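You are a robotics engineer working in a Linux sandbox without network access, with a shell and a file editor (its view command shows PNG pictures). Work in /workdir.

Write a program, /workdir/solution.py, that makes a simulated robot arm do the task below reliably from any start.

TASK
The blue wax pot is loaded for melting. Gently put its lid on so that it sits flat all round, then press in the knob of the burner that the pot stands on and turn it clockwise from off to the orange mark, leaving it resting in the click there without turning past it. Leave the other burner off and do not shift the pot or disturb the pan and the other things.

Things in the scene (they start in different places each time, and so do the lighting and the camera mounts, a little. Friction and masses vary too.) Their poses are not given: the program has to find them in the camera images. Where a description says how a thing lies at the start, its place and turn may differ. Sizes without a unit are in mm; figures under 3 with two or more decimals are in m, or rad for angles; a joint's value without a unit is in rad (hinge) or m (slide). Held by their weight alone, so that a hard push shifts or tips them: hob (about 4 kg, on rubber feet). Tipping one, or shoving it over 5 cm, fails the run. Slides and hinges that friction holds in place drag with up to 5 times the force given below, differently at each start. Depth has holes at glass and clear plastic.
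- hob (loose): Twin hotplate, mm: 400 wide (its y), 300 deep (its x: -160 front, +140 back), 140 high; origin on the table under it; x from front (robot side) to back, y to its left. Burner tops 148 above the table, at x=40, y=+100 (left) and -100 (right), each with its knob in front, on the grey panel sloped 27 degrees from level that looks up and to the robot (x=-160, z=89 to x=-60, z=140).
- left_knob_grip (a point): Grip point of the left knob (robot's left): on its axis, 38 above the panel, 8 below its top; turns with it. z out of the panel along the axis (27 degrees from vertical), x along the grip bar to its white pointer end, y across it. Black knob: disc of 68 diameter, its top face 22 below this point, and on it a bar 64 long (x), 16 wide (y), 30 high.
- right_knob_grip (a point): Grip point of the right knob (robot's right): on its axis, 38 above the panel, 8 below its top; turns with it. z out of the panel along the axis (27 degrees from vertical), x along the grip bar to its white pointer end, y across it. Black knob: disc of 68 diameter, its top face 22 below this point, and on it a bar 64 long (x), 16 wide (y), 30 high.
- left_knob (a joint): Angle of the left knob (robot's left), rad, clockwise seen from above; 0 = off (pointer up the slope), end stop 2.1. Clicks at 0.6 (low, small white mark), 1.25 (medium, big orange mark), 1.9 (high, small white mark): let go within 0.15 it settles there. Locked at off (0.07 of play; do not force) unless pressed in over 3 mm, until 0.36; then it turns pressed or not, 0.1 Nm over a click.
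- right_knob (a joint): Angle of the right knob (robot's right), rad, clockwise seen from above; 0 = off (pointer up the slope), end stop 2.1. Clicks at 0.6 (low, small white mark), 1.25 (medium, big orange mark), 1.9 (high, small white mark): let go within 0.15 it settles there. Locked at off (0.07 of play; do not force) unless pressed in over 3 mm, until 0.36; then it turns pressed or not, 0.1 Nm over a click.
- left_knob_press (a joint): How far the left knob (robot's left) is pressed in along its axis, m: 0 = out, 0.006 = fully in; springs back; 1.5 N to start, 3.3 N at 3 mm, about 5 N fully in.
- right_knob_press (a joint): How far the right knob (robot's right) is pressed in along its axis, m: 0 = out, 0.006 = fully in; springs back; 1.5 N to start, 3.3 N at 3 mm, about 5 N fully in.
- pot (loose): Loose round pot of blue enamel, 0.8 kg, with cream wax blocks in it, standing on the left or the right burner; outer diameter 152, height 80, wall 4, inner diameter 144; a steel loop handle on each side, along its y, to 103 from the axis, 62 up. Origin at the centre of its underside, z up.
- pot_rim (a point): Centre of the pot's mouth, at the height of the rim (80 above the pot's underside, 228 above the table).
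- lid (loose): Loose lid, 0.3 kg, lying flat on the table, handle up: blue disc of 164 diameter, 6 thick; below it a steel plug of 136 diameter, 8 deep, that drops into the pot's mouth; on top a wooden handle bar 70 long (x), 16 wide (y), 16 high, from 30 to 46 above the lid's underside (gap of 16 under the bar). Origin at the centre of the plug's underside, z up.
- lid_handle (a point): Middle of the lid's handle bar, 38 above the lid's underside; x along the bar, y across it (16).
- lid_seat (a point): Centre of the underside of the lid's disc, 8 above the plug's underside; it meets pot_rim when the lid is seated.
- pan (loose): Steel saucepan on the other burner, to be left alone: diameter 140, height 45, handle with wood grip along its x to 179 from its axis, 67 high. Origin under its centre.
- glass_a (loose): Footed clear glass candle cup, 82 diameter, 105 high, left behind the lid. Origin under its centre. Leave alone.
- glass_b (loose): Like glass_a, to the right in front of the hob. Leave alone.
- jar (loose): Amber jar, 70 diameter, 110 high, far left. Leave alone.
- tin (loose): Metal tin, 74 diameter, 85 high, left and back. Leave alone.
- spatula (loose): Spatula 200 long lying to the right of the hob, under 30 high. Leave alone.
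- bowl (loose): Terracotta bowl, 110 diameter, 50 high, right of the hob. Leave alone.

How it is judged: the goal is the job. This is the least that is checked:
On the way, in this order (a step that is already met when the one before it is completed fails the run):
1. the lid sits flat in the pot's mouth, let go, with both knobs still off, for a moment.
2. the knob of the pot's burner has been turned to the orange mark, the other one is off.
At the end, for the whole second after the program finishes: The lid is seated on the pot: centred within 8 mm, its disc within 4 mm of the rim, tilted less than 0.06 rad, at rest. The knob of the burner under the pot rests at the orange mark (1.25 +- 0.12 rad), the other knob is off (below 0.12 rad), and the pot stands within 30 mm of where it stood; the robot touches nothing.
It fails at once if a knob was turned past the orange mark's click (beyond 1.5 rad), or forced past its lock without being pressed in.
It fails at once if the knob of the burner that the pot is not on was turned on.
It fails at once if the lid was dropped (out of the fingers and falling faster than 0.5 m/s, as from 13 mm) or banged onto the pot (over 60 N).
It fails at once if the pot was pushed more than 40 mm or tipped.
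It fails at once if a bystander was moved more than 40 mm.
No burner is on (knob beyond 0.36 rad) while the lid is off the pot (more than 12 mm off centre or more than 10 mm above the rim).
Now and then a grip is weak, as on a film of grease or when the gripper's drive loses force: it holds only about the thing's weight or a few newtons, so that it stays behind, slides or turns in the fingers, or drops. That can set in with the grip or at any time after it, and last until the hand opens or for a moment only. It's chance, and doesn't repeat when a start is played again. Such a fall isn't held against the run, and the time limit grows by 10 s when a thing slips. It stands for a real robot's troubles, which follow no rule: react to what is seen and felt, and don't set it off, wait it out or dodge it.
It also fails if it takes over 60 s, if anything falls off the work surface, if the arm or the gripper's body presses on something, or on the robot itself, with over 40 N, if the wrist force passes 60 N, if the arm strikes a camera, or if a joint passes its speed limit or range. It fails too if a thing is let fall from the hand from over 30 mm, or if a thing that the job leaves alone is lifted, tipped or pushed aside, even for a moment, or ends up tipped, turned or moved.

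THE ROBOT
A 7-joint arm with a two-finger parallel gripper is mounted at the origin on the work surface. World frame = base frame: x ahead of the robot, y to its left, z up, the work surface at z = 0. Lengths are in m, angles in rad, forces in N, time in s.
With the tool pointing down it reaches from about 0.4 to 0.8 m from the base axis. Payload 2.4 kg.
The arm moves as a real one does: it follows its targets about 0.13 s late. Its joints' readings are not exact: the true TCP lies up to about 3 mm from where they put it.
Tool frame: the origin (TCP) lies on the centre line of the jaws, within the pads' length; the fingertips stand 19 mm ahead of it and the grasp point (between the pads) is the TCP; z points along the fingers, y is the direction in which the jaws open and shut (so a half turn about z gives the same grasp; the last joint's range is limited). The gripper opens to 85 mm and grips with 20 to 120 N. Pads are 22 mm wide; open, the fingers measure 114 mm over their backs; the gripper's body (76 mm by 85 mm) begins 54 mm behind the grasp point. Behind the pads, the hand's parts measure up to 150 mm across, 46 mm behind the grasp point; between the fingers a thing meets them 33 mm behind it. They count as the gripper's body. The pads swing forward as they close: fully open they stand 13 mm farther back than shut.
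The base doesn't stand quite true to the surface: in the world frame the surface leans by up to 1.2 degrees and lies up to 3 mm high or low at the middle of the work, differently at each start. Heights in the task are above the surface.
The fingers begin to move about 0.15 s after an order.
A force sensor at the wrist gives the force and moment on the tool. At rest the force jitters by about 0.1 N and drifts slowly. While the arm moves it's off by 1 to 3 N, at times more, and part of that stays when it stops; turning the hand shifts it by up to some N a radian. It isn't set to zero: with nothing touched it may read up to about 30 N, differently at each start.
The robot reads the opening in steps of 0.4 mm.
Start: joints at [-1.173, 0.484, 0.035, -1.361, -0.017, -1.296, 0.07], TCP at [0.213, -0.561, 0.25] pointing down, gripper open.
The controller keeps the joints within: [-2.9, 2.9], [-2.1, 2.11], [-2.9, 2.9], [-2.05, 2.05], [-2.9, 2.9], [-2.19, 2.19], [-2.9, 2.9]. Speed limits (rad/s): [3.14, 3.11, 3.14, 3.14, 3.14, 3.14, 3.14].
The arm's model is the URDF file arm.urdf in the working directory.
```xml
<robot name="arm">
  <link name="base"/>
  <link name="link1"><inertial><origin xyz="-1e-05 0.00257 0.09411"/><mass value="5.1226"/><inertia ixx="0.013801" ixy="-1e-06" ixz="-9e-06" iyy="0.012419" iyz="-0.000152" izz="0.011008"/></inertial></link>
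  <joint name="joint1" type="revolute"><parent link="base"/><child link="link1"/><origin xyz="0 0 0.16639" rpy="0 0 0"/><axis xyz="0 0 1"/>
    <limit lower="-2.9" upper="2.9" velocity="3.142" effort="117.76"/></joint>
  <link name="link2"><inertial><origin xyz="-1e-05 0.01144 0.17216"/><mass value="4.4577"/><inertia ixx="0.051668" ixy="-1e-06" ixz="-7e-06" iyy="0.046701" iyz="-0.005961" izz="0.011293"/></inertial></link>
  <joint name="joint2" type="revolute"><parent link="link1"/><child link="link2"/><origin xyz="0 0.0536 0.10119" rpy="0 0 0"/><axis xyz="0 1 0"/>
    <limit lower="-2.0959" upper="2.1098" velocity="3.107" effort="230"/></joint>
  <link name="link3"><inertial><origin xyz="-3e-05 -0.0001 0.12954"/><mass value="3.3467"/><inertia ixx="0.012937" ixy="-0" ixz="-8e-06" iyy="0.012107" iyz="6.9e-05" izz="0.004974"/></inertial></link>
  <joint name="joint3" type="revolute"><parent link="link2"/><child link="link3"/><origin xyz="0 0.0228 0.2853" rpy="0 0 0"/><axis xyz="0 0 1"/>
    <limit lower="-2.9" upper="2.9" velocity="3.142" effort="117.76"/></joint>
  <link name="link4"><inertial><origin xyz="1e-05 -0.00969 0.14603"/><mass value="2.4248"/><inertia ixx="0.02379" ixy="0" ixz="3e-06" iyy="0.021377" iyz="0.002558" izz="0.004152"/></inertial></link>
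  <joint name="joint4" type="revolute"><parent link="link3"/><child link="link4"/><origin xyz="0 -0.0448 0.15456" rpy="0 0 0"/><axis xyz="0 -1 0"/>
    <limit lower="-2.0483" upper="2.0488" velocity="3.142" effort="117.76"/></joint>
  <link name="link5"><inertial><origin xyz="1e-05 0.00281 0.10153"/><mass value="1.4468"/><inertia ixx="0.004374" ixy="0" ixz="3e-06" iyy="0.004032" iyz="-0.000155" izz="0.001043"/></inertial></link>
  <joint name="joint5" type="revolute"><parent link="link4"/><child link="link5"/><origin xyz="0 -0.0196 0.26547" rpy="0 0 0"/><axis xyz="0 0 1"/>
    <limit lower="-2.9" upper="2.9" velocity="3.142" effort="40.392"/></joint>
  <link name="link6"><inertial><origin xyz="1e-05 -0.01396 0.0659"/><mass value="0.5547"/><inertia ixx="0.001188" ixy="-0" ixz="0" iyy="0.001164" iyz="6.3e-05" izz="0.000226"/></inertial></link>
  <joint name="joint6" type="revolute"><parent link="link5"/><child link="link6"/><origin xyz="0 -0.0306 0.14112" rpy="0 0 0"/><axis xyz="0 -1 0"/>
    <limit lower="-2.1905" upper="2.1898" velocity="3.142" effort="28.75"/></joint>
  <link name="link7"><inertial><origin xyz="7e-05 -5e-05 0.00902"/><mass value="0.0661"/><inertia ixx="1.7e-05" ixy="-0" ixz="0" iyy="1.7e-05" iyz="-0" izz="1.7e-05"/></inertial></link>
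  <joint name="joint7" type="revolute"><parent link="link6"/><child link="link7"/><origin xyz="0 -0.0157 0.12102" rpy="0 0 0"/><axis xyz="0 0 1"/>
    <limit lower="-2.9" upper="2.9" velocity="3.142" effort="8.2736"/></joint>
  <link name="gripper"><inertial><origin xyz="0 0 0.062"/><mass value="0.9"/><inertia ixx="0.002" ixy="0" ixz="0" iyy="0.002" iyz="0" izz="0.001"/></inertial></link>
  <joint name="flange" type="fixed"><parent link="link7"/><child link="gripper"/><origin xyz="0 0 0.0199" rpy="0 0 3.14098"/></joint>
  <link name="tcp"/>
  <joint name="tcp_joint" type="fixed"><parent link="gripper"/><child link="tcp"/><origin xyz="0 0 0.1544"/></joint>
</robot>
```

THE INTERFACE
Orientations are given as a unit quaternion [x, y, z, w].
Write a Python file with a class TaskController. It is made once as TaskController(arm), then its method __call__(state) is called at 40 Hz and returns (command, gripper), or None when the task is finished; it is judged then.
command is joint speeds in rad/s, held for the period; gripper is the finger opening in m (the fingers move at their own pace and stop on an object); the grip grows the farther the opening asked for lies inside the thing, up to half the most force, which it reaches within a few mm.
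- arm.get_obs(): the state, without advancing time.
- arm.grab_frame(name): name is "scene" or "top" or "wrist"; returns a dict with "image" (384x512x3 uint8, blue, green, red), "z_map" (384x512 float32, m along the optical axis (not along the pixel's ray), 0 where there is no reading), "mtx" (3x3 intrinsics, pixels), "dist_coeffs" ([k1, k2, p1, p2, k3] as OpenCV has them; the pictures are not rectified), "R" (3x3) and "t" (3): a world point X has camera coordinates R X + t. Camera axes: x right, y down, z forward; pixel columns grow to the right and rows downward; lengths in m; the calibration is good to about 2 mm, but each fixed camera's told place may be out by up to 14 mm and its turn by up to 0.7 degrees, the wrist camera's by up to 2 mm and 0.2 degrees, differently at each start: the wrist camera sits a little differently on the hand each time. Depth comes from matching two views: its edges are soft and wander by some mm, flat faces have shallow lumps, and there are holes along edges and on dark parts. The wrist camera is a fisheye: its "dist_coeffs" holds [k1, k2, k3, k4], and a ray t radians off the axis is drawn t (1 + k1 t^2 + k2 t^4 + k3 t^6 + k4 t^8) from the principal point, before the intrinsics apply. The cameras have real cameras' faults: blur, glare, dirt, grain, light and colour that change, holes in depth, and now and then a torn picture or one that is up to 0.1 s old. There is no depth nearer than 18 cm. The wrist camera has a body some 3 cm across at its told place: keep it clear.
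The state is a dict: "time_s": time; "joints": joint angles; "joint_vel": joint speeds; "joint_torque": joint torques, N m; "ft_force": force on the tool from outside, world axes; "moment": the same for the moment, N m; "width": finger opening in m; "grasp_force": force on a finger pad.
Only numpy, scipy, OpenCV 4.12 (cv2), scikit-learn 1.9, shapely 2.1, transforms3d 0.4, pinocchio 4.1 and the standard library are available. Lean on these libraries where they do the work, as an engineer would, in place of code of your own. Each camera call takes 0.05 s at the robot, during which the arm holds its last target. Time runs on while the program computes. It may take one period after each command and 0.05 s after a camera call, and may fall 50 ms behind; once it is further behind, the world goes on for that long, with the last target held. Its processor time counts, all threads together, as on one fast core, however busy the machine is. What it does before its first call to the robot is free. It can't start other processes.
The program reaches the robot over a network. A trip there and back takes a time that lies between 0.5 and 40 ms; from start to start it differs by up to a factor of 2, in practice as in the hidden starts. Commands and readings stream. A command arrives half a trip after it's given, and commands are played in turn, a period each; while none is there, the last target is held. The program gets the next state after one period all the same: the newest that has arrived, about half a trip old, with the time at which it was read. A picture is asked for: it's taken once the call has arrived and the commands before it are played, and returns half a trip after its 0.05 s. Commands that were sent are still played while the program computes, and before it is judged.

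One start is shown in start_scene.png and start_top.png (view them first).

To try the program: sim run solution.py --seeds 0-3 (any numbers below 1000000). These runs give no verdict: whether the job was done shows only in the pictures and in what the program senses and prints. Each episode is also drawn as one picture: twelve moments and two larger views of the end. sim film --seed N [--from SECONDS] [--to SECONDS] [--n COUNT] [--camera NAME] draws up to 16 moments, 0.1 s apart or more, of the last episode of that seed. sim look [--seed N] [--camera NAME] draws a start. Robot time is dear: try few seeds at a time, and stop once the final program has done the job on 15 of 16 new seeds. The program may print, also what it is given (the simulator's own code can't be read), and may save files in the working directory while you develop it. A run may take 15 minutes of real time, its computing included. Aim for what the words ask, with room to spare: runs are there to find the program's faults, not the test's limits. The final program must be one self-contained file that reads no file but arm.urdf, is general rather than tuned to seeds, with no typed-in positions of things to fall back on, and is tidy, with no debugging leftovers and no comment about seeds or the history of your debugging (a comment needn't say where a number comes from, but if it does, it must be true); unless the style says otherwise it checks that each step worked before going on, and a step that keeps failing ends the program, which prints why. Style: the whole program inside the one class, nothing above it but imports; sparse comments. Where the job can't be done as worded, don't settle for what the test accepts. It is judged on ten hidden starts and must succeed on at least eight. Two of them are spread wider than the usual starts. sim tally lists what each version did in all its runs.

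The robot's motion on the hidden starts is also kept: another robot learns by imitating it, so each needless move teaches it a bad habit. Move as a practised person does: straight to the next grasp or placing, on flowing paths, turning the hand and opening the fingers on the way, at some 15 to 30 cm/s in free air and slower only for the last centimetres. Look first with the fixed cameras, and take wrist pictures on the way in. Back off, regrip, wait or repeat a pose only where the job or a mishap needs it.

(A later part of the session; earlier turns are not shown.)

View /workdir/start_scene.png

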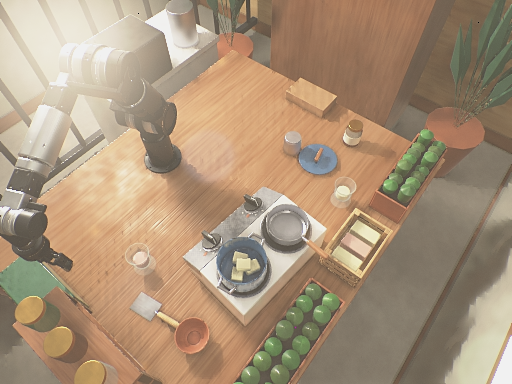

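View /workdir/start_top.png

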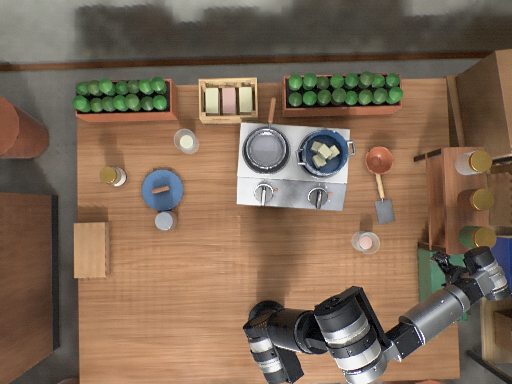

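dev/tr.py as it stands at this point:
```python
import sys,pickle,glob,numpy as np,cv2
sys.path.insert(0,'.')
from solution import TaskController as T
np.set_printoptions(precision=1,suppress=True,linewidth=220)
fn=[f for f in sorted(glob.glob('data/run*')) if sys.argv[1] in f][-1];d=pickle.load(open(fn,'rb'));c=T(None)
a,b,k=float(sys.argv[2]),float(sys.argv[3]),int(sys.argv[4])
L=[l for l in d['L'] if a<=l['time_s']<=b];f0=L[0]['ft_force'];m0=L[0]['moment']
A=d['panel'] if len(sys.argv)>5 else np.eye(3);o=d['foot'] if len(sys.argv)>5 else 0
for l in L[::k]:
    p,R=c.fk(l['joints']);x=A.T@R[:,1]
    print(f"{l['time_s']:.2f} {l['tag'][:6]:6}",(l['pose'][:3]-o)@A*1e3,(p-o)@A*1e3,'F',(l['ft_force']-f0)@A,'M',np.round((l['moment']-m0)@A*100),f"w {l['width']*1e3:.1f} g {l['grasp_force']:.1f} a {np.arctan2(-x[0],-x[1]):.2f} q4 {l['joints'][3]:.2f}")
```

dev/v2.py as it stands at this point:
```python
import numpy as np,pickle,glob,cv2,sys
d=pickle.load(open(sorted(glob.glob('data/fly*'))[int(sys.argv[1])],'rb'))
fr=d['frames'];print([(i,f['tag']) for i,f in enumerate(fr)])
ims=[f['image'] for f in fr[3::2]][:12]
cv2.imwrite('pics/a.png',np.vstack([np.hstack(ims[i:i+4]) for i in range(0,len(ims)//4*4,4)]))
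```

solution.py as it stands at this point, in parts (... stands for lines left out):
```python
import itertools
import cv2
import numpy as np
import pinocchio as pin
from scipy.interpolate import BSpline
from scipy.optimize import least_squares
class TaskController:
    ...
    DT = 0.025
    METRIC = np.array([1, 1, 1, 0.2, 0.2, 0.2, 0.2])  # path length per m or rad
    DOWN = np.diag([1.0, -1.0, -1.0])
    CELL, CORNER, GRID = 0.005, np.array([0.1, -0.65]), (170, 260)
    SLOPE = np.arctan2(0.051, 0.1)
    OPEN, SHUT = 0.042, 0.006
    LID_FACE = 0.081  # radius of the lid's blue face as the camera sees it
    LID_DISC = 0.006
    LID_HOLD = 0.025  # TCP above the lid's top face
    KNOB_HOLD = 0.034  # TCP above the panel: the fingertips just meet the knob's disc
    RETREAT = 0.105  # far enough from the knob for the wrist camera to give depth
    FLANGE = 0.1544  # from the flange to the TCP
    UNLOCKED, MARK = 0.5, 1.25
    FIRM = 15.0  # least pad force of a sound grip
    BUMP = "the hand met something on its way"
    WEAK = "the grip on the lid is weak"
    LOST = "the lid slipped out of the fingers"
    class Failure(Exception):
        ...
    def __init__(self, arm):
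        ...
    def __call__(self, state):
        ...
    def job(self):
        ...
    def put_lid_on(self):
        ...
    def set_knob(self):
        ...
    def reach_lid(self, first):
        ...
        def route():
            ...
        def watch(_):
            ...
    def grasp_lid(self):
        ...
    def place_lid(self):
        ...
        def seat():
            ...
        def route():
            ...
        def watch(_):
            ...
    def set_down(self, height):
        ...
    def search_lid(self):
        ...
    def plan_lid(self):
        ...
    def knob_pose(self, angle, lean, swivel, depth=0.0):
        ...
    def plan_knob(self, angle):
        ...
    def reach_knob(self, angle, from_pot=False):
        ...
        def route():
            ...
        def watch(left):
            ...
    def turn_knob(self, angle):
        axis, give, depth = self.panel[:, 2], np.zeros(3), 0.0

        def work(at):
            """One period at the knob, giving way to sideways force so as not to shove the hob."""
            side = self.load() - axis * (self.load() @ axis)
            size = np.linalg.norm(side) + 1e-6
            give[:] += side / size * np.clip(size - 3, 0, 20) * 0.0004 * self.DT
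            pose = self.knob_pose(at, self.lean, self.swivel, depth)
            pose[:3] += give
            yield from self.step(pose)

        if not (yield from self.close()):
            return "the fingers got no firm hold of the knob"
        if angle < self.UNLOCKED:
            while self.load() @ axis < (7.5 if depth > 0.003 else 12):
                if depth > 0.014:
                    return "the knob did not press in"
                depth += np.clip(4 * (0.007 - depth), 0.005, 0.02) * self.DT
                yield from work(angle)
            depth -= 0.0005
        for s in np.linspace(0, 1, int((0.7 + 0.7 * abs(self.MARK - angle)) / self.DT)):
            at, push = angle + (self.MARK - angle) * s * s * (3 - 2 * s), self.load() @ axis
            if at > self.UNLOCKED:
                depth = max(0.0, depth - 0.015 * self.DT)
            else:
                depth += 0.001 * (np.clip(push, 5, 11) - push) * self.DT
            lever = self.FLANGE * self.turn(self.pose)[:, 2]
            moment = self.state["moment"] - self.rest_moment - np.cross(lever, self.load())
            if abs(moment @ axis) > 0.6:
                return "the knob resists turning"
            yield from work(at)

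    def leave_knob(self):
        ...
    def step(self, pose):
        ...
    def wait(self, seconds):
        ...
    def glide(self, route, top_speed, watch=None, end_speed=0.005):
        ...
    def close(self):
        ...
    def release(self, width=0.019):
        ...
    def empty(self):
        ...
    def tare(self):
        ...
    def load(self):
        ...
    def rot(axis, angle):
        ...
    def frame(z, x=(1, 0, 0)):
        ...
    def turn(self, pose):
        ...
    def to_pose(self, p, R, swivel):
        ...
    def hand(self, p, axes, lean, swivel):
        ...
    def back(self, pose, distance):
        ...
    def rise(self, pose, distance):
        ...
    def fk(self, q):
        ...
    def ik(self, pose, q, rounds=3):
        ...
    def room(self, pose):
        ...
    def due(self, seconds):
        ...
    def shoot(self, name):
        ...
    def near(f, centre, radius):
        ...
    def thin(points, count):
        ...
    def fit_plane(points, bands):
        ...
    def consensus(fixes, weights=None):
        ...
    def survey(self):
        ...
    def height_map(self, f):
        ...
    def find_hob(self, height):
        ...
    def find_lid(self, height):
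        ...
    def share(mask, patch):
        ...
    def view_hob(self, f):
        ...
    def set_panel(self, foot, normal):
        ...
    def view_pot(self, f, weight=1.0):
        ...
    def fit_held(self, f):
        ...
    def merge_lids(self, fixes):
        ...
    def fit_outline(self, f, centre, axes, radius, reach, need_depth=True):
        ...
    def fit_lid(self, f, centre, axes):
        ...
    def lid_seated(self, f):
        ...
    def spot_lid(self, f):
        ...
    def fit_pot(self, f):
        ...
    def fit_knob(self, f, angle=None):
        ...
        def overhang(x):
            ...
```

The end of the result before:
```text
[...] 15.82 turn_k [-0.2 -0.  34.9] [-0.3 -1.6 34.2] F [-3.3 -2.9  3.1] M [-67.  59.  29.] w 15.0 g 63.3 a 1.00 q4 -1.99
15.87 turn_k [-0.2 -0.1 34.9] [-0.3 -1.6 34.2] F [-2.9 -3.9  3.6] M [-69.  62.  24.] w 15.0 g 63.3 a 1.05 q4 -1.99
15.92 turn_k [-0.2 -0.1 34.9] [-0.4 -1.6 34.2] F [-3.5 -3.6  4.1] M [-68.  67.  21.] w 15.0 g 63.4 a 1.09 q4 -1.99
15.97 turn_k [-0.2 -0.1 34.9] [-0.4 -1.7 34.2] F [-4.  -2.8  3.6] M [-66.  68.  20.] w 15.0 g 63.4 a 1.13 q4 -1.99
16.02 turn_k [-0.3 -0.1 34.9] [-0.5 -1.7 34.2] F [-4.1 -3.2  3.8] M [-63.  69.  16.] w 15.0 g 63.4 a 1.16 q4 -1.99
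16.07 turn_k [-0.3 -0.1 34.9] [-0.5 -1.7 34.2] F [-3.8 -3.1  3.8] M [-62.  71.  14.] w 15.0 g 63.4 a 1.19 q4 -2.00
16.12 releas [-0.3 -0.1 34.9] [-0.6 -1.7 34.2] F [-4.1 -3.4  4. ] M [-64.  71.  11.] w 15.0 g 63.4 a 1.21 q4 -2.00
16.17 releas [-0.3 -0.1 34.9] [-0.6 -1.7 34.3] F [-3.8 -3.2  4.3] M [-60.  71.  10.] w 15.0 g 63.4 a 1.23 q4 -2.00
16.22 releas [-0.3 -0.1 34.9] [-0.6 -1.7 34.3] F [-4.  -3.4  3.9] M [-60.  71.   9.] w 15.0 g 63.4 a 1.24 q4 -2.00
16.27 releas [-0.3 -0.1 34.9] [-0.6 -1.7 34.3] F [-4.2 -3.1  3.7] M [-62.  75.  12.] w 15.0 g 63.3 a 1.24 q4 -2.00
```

```bash
cd /workdir; python - <<'E'
s=open('solution.py').read()
def rep(a,b):
    global s
    assert s.count(a)==1,(s.count(a),a)
    s=s.replace(a,b)
rep("< (7.5 if depth > 0.003 else 12):","< 7:")
rep("depth += np.clip(4 * (0.007 - depth), 0.005, 0.02) * self.DT","depth += 0.008 * self.DT")
rep("            depth -= 0.0005\n","            depth -= 0.001  # the target has run ahead of the arm\n")
rep('''                depth += 0.001 * (np.clip(push, 5, 11) - push) * self.DT
            lever = self.FLANGE * self.turn(self.pose)[:, 2]
            moment = self.state["moment"] - self.rest_moment - np.cross(lever, self.load())
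            if abs(moment @ axis) > 0.6:
                return "the knob resists turning"
''','''                depth += np.clip(0.001 * (np.clip(push, 5, 11) - push), -0.002, 0.005) * self.DT
                lever = self.FLANGE * self.turn(self.pose)[:, 2]
                moment = self.state["moment"] - self.rest_moment - np.cross(lever, self.load())
                if abs(moment @ axis) > 0.6:
                    return "the knob's lock did not give"
''')
open('solution.py','w').write(s)
E
sed -n '/def turn_knob/,/def leave_knob/p' solution.py; python dev/mk.py 0; sim run dev/run.py --seeds 115 | cut -c1-150; python dev/tr.py run 14.2 15.8 3 k;  sim run solution.py --seeds 200-215 | grep -v 'printed' | cut -c1-150
```

```text
    def turn_knob(self, angle):
        axis, give, depth = self.panel[:, 2], np.zeros(3), 0.0

        def work(at):
            """One period at the knob, giving way to sideways force so as not to shove the hob."""
            side = self.load() - axis * (self.load() @ axis)
            size = np.linalg.norm(side) + 1e-6
            give[:] += side / size * np.clip(size - 3, 0, 20) * 0.0004 * self.DT
            pose = self.knob_pose(at, self.lean, self.swivel, depth)
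            pose[:3] += give
            yield from self.step(pose)

        if not (yield from self.close()):
            return "the fingers got no firm hold of the knob"
        if angle < self.UNLOCKED:
            while self.load() @ axis < 7:
                if depth > 0.014:
                    return "the knob did not press in"
                depth += 0.008 * self.DT
                yield from work(angle)
            depth -= 0.001  # the target has run ahead of the arm
        for s in np.linspace(0, 1, int((0.7 + 0.7 * abs(self.MARK - angle)) / self.DT)):
            at, push = angle + (self.MARK - angle) * s * s * (3 - 2 * s), self.load() @ axis
            if at > self.UNLOCKED:
                depth = max(0.0, depth - 0.015 * self.DT)
            else:
                depth += np.clip(0.001 * (np.clip(push, 5, 11) - push), -0.002, 0.005) * self.DT
                lever = self.FLANGE * self.turn(self.pose)[:, 2]
                moment = self.state["moment"] - self.rest_moment - np.cross(lever, self.load())
                if abs(moment @ axis) > 0.6:
                    return "the knob's lock did not give"
            yield from work(at)

    def leave_knob(self):
seed 115: ran (18.82 s, 0.27 s of it while the program computed)
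  peaks (forces smoothed over 0.04 s; joint_speed as a share of its limit): {'wrist_N': 19.26, 'joint_speed': 0.3}
  printed:
    Done: the lid is seated and the knob rests at the orange mark.
    /workdir/data/run1799217262.67.pkl 0.612_-0.138 lean/swivel 0.11000000000000001 -0.5
seed 115 drawn, picture: /workdir/pics/film_57_115.png
1 run
14.20 close  [-0.   0.  34.9] [ 0.3 -0.2 35.3] F [0. 0. 0.] M [0. 0. 0.] w 18.9 g 1.3 a 0.00 q4 -1.99
14.28 turn_k [ 0.   0.  34.7] [ 0.3 -0.4 35.3] F [-0.1 -0.2  0.2] M [  2.   4. -13.] w 15.0 g 62.8 a 0.00 q4 -1.99
14.35 turn_k [-0.  -0.  34.1] [ 0.3 -0.3 35.3] F [-0.2 -0.6  0.5] M [ -9.   4. -10.] w 15.0 g 62.8 a 0.00 q4 -1.99
14.43 turn_k [ 0.  -0.  33.5] [ 0.3 -0.3 35. ] F [-0.  -0.9  0.6] M [-12.  -3. -12.] w 15.0 g 62.8 a 0.00 q4 -1.99
14.50 turn_k [ 0.  -0.  32.9] [ 0.3 -0.3 34.4] F [ 0.1 -0.7  0.6] M [-12.  -4. -12.] w 15.0 g 62.8 a 0.00 q4 -1.99
14.57 turn_k [ 0.   0.  32.3] [ 0.3 -0.3 33.8] F [ 0.6 -0.2  1.1] M [ -8.  -8. -13.] w 15.0 g 62.8 a 0.00 q4 -1.98
14.65 turn_k [ 0.   0.  31.7] [ 0.3 -0.3 33.1] F [ 0.6 -0.5  1.5] M [ -9.  -9. -13.] w 15.0 g 62.9 a 0.00 q4 -1.98
14.72 turn_k [ 0.  -0.  32.8] [ 0.3 -0.3 32.7] F [-0.6 -0.2 15.8] M [ -0.  46. -14.] w 15.0 g 64.9 a 0.00 q4 -1.98
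14.80 turn_k [ 0.   0.  32.9] [ 0.3 -0.3 32.7] F [-1.1  0.3 17. ] M [  4.  58. -15.] w 15.0 g 65.2 a 0.00 q4 -1.98
14.88 turn_k [-0.   0.  33.1] [ 0.3 -0.4 32.7] F [-0.3  1.3 16.7] M [20. 34. -2.] w 15.0 g 65.2 a 0.01 q4 -1.98
14.95 turn_k [ 0.  -0.  33.2] [ 0.3 -0.4 32.8] F [-0.3 -0.5 13.5] M [ 0. 33.  5.] w 15.0 g 65.0 a 0.03 q4 -1.98
15.03 turn_k [ 0.   0.  33.4] [ 0.3 -0.4 32.8] F [ 0.  -0.5 11.7] M [-7. 23.  5.] w 15.0 g 64.7 a 0.06 q4 -1.98
15.10 turn_k [ 0.   0.  33.4] [ 0.3 -0.5 32.9] F [-0.1 -1.4  8.9] M [-10.  16.   8.] w 15.0 g 64.4 a 0.10 q4 -1.98
15.18 turn_k [ 0.   0.  33.4] [ 0.3 -0.6 32.9] F [ 0.4 -1.8  8.4] M [-19.  12.  10.] w 15.0 g 64.1 a 0.16 q4 -1.98
15.25 turn_k [ 0.   0.  33.4] [ 0.3 -0.7 32.9] F [ 0.3 -2.1  8.1] M [-24.  14.   9.] w 15.0 g 64.1 a 0.23 q4 -1.98
15.32 turn_k [ 0.   0.  33.4] [ 0.3 -0.8 32.9] F [ 0.4 -1.9  9.4] M [-30.  10.  21.] w 15.0 g 64.3 a 0.31 q4 -1.98
15.40 turn_k [-0.   0.  34.5] [ 0.2 -0.9 32.9] F [ 0.2 -2.8  9.4] M [-38.  15.  19.] w 15.0 g 64.4 a 0.39 q4 -1.98
15.47 turn_k [-0.  -0.  34.9] [ 0.2 -1.  33. ] F [-0.7 -2.8  2.4] M [-45.  14.  12.] w 15.0 g 63.4 a 0.48 q4 -1.98
15.55 turn_k [-0.  -0.  34.9] [ 0.2 -1.2 33.6] F [-3.9 -3.6  1.6] M [-69.  67.  14.] w 15.0 g 63.1 a 0.57 q4 -1.98
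15.62 turn_k [-0.1 -0.1 34.9] [ 0.2 -1.3 34. ] F [-4.4 -2.6 -0. ] M [-76.  68.  32.] w 15.0 g 63.1 a 0.66 q4 -1.98
15.70 turn_k [-0.1 -0.1 34.9] [ 0.  -1.4 34.1] F [-3.  -4.7  0.3] M [-90.  54.  26.] w 15.0 g 63.1 a 0.75 q4 -1.98
15.78 turn_k [-0.2 -0.2 34.9] [-0.1 -1.5 34.2] F [-3.6 -4.5  0.4] M [-83.  51.  19.] w 15.0 g 63.2 a 0.84 q4 -1.98
seed 200: ran (18.88 s, 0.42 s of it while the program computed)
  peaks (forces smoothed over 0.04 s; joint_speed as a share of its limit): {'wrist_N': 16.6, 'joint_speed': 0.22}
    Done: the lid is seated and the knob rests at the orange mark.
seed 201: ran (18.67 s, 0.4 s of it while the program computed)
  peaks (forces smoothed over 0.04 s; joint_speed as a share of its limit): {'wrist_N': 17.37, 'joint_speed': 0.23}
    Done: the lid is seated and the knob rests at the orange mark.
seed 202: ran (19.78 s, 0.39 s of it while the program computed)
  peaks (forces smoothed over 0.04 s; joint_speed as a share of its limit): {'wrist_N': 16.0, 'joint_speed': 0.4}
    Done: the lid is seated and the knob rests at the orange mark.
seed 203: ran (18.67 s, 0.44 s of it while the program computed)
  peaks (forces smoothed over 0.04 s; joint_speed as a share of its limit): {'wrist_N': 18.24, 'joint_speed': 0.29}
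    Done: the lid is seated and the knob rests at the orange mark.
seed 204: ran (18.14 s, 0.23 s of it while the program computed)
  peaks (forces smoothed over 0.04 s; joint_speed as a share of its limit): {'wrist_N': 16.96, 'joint_speed': 0.25}
    Done: the lid is seated and the knob rests at the orange mark.
seed 205: ran (19.54 s, 0.17 s of it while the program computed)
  peaks (forces smoothed over 0.04 s; joint_speed as a share of its limit): {'wrist_N': 17.71, 'joint_speed': 0.31}
    Done: the lid is seated and the knob rests at the orange mark.
seed 206: ran (19.14 s, 0.33 s of it while the program computed)
  peaks (forces smoothed over 0.04 s; joint_speed as a share of its limit): {'wrist_N': 15.68, 'joint_speed': 0.28}
    Done: the lid is seated and the knob rests at the orange mark.
seed 207: ran (22.34 s, 0.2 s of it while the program computed)
  peaks (forces smoothed over 0.04 s; joint_speed as a share of its limit): {'wrist_N': 18.31, 'joint_speed': 0.29}
    6.5 s: the lid slipped out of the fingers
    Done: the lid is seated and the knob rests at the orange mark.
seed 208: ran (20.5 s, 0.24 s of it while the program computed)
  peaks (forces smoothed over 0.04 s; joint_speed as a share of its limit): {'wrist_N': 16.44, 'joint_speed': 0.3}
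    Done: the lid is seated and the knob rests at the orange mark.
seed 209: ran (18.35 s, 0.25 s of it while the program computed)
  peaks (forces smoothed over 0.04 s; joint_speed as a share of its limit): {'wrist_N': 18.11, 'joint_speed': 0.34}
    Done: the lid is seated and the knob rests at the orange mark.
seed 210: ran (20.69 s, 0.3 s of it while the program computed)
  peaks (forces smoothed over 0.04 s; joint_speed as a share of its limit): {'wrist_N': 16.26, 'joint_speed': 0.38}
    Done: the lid is seated and the knob rests at the orange mark.
seed 211: ran (18.51 s, 0.25 s of it while the program computed)
  peaks (forces smoothed over 0.04 s; joint_speed as a share of its limit): {'wrist_N': 13.91, 'joint_speed': 0.26}
    Done: the lid is seated and the knob rests at the orange mark.
seed 212: ran (19.79 s, 0.27 s of it while the program computed)
  peaks (forces smoothed over 0.04 s; joint_speed as a share of its limit): {'wrist_N': 18.13, 'joint_speed': 0.3}
    Done: the lid is seated and the knob rests at the orange mark.
seed 213: ran (18.79 s, 0.27 s of it while the program computed)
  peaks (forces smoothed over 0.04 s; joint_speed as a share of its limit): {'wrist_N': 15.86, 'joint_speed': 0.5}
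    Done: the lid is seated and the knob rests at the orange mark.
seed 214: ran (19.84 s, 0.26 s of it while the program computed)
  peaks (forces smoothed over 0.04 s; joint_speed as a share of its limit): {'wrist_N': 18.87, 'joint_speed': 0.28}
    Done: the lid is seated and the knob rests at the orange mark.
seed 215: ran (18.07 s, 0.18 s of it while the program computed)
  peaks (forces smoothed over 0.04 s; joint_speed as a share of its limit): {'wrist_N': 16.86, 'joint_speed': 0.26}
    Done: the lid is seated and the knob rests at the orange mark.
seed 200 drawn, picture: /workdir/pics/film_73_200.png
seed 201 drawn, picture: /workdir/pics/film_73_201.png
seed 202 drawn, picture: /workdir/pics/film_73_202.png
seed 203 drawn, picture: /workdir/pics/film_73_203.png
seed 204 drawn, picture: /workdir/pics/film_73_204.png
seed 205 drawn, picture: /workdir/pics/film_73_205.png
seed 206 drawn, picture: /workdir/pics/film_73_206.png
seed 207 drawn, picture: /workdir/pics/film_73_207.png
seed 208 drawn, picture: /workdir/pics/film_73_208.png
seed 209 drawn, picture: /workdir/pics/film_73_209.png
seed 210 drawn, picture: /workdir/pics/film_73_210.png
seed 211 drawn, picture: /workdir/pics/film_73_211.png
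seed 212 drawn, picture: /workdir/pics/film_73_212.png
seed 213 drawn, picture: /workdir/pics/film_73_213.png
seed 214 drawn, picture: /workdir/pics/film_73_214.png
seed 215 drawn, picture: /workdir/pics/film_73_215.png
16 run
```

```bash
cd /workdir; python - <<'E'
import cv2,numpy as np
t=[]
for s in range(200,216):
    im=cv2.imread(f'pics/film_73_{s}.png');a=im[800:1000,130:370];b=cv2.resize(im[760:960,690:1110],(400,200));x=np.hstack([a,b]);cv2.putText(x,str(s),(5,20),0,.7,(0,255,255),2);t.append(x)
t+=[t[0]*0]*2
cv2.imwrite('pics/a.png',np.vstack([np.hstack(t[i:i+3]) for i in range(0,18,3)]))
E
sim film --seed 207 --from 5.5 --to 11 --n 12; sim tally | tail -8; grep -n -i 'seed\|debug\|open(' solution.py; wc -l solution.py
```

View /workdir/pics/a.png

View /workdir/pics/film_73_207.png

```text
picture: /workdir/pics/part_1_207.png
version 9, dev/run.py: 1 runs, on seeds 17; peak wrist force 15 N, highest fall 58 mm, largest shift of a thing to be left alone 0 mm
version 10, dev/run.py: 1 runs, on seeds 18; peak wrist force 12 N, highest fall 0 mm, largest shift of a thing to be left alone 0 mm
version 11, dev/run.py: 1 runs, on seeds 19; peak wrist force 19 N, highest fall 0 mm, largest shift of a thing to be left alone 0 mm
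version 12, dev/run.py: 2 runs, on seeds 20-21; peak wrist force 15 N, highest fall 55 mm, largest shift of a thing to be left alone 0 mm
version 13, solution.py: 16 runs, on seeds 100-115; peak wrist force 33 N, highest fall 17 mm, largest shift of a thing to be left alone 0 mm
version 14, dev/run.py: 2 runs, on seeds 101,115; peak wrist force 33 N, highest fall 0 mm, largest shift of a thing to be left alone 0 mm
version 15, dev/run.py: 1 runs, on seeds 115; peak wrist force 19 N, highest fall 0 mm, largest shift of a thing to be left alone 0 mm
version 16, solution.py as it stands: 16 runs, on seeds 200-215; peak wrist force 19 N, highest fall 23 mm, largest shift of a thing to be left alone 0 mm
771 solution.py
```

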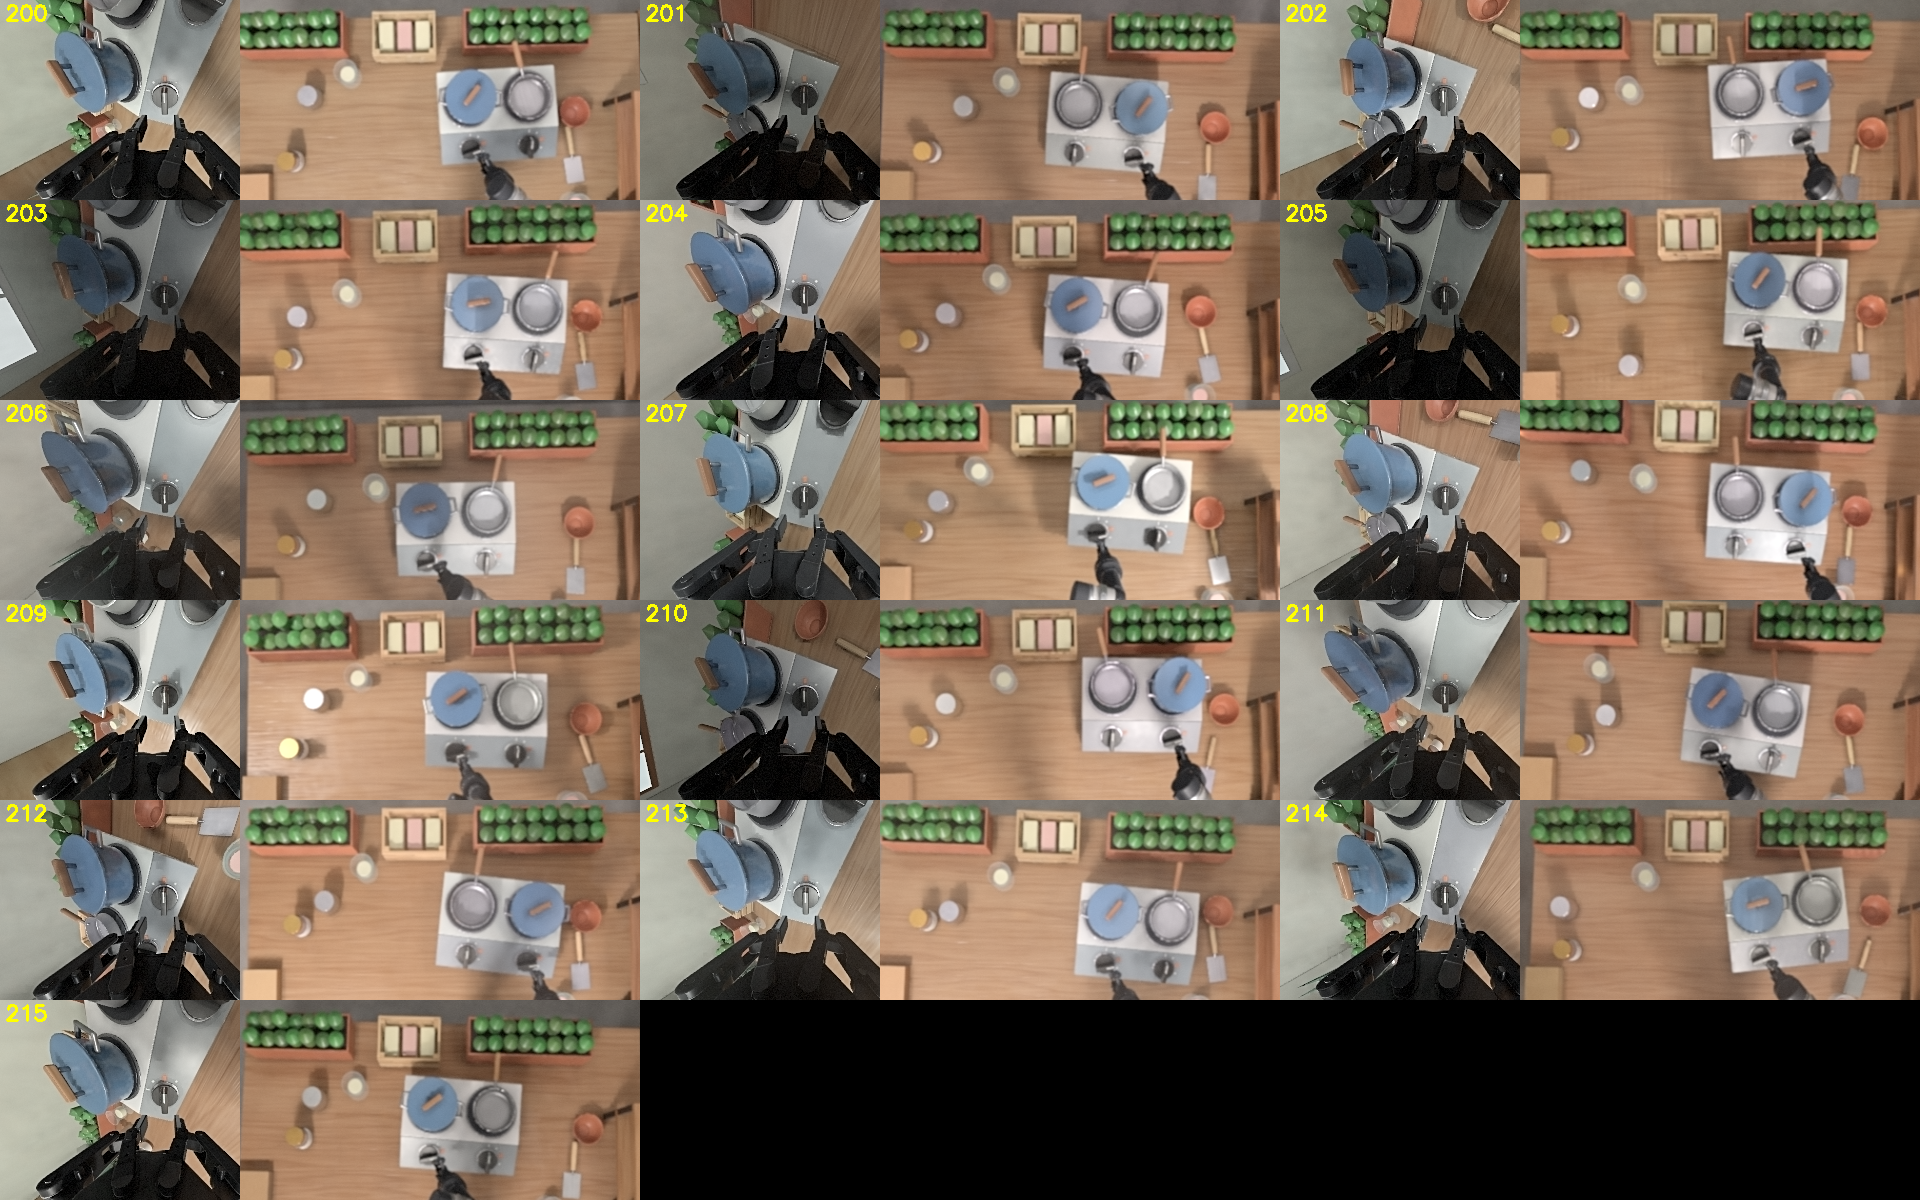

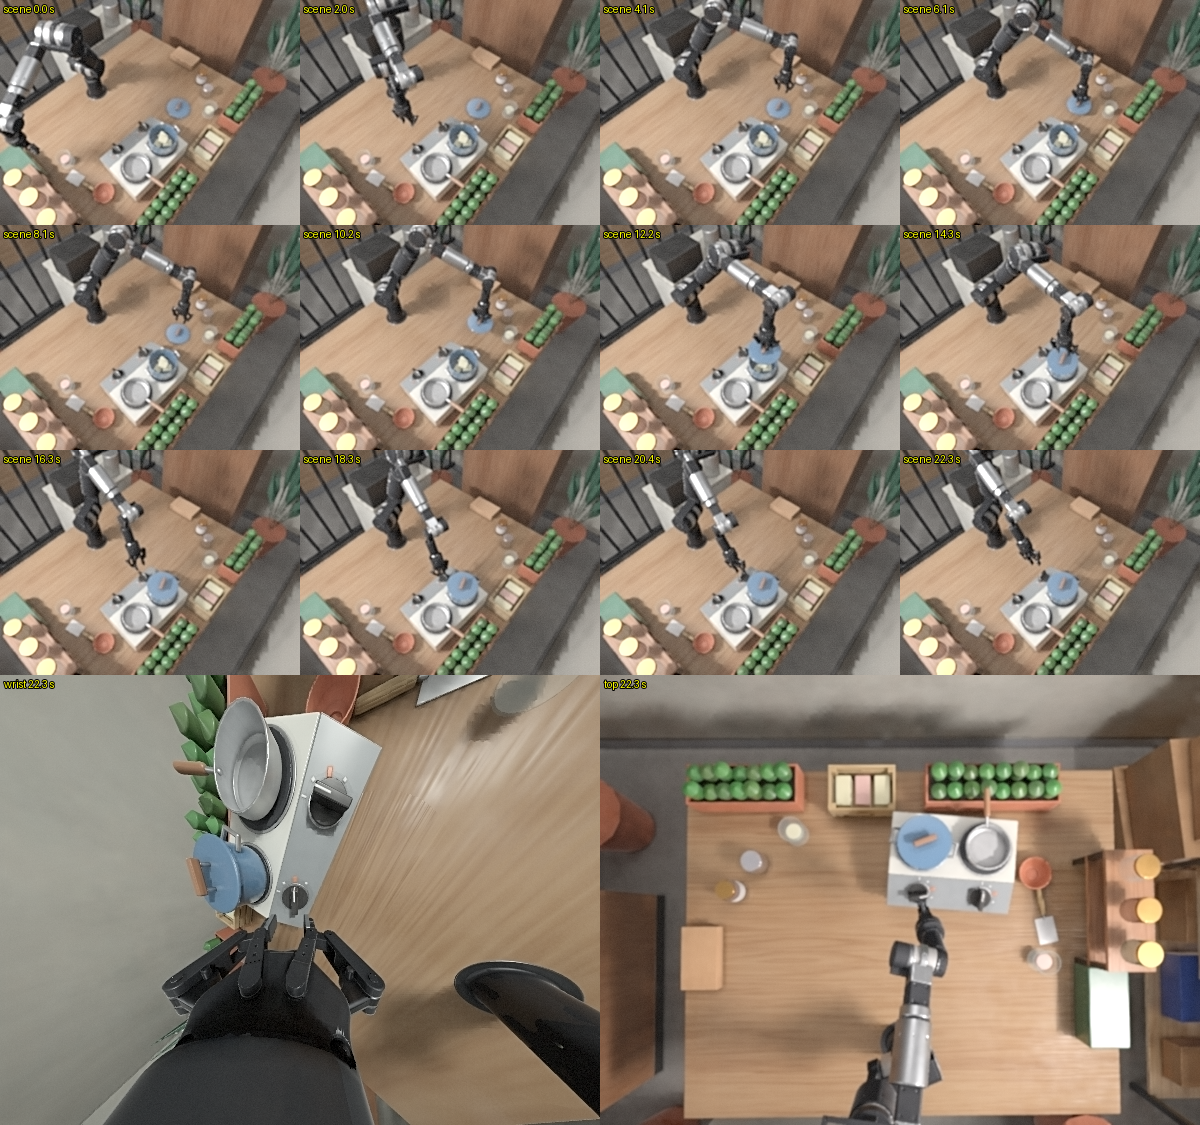

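```bash
cd /workdir; sim run solution.py --seeds 207 | cut -c1-150; sim tally; rm -rf __pycache__
```

```text
seed 207: ran (18.69 s, 0.36 s of it while the program computed)
  peaks (forces smoothed over 0.04 s; joint_speed as a share of its limit): {'wrist_N': 18.63, 'joint_speed': 0.29}
  printed:
    Done: the lid is seated and the knob rests at the orange mark.
seed 207 drawn, picture: /workdir/pics/film_74_207.png
1 run
versions 1-4: 16 runs
version 5, dev/run.py: 7 runs, on seeds 1-7; peak wrist force 16 N, highest fall 0 mm, largest shift of a thing to be left alone 0 mm
version 6, dev/run.py: 8 runs, on seeds 8-15; peak wrist force 22 N, highest fall 0 mm, largest shift of a thing to be left alone 0 mm
version 7, dev/run.py: 1 runs, on seeds 16; peak wrist force 15 N, highest fall 229 mm, largest shift of a thing to be left alone 0 mm
version 8, dev/run.py: 1 runs, on seeds 0; peak wrist force 15 N, highest fall 75 mm, largest shift of a thing to be left alone 11 mm
version 9, dev/run.py: 1 runs, on seeds 17; peak wrist force 15 N, highest fall 58 mm, largest shift of a thing to be left alone 0 mm
version 10, dev/run.py: 1 runs, on seeds 18; peak wrist force 12 N, highest fall 0 mm, largest shift of a thing to be left alone 0 mm
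version 11, dev/run.py: 1 runs, on seeds 19; peak wrist force 19 N, highest fall 0 mm, largest shift of a thing to be left alone 0 mm
version 12, dev/run.py: 2 runs, on seeds 20-21; peak wrist force 15 N, highest fall 55 mm, largest shift of a thing to be left alone 0 mm
version 13, solution.py: 16 runs, on seeds 100-115; peak wrist force 33 N, highest fall 17 mm, largest shift of a thing to be left alone 0 mm
version 14, dev/run.py: 2 runs, on seeds 101,115; peak wrist force 33 N, highest fall 0 mm, largest shift of a thing to be left alone 0 mm
version 15, dev/run.py: 1 runs, on seeds 115; peak wrist force 19 N, highest fall 0 mm, largest shift of a thing to be left alone 0 mm
version 16, solution.py as it stands: 17 runs, on seeds 200-215; peak wrist force 19 N, highest fall 23 mm, largest shift of a thing to be left alone 0 mm
```

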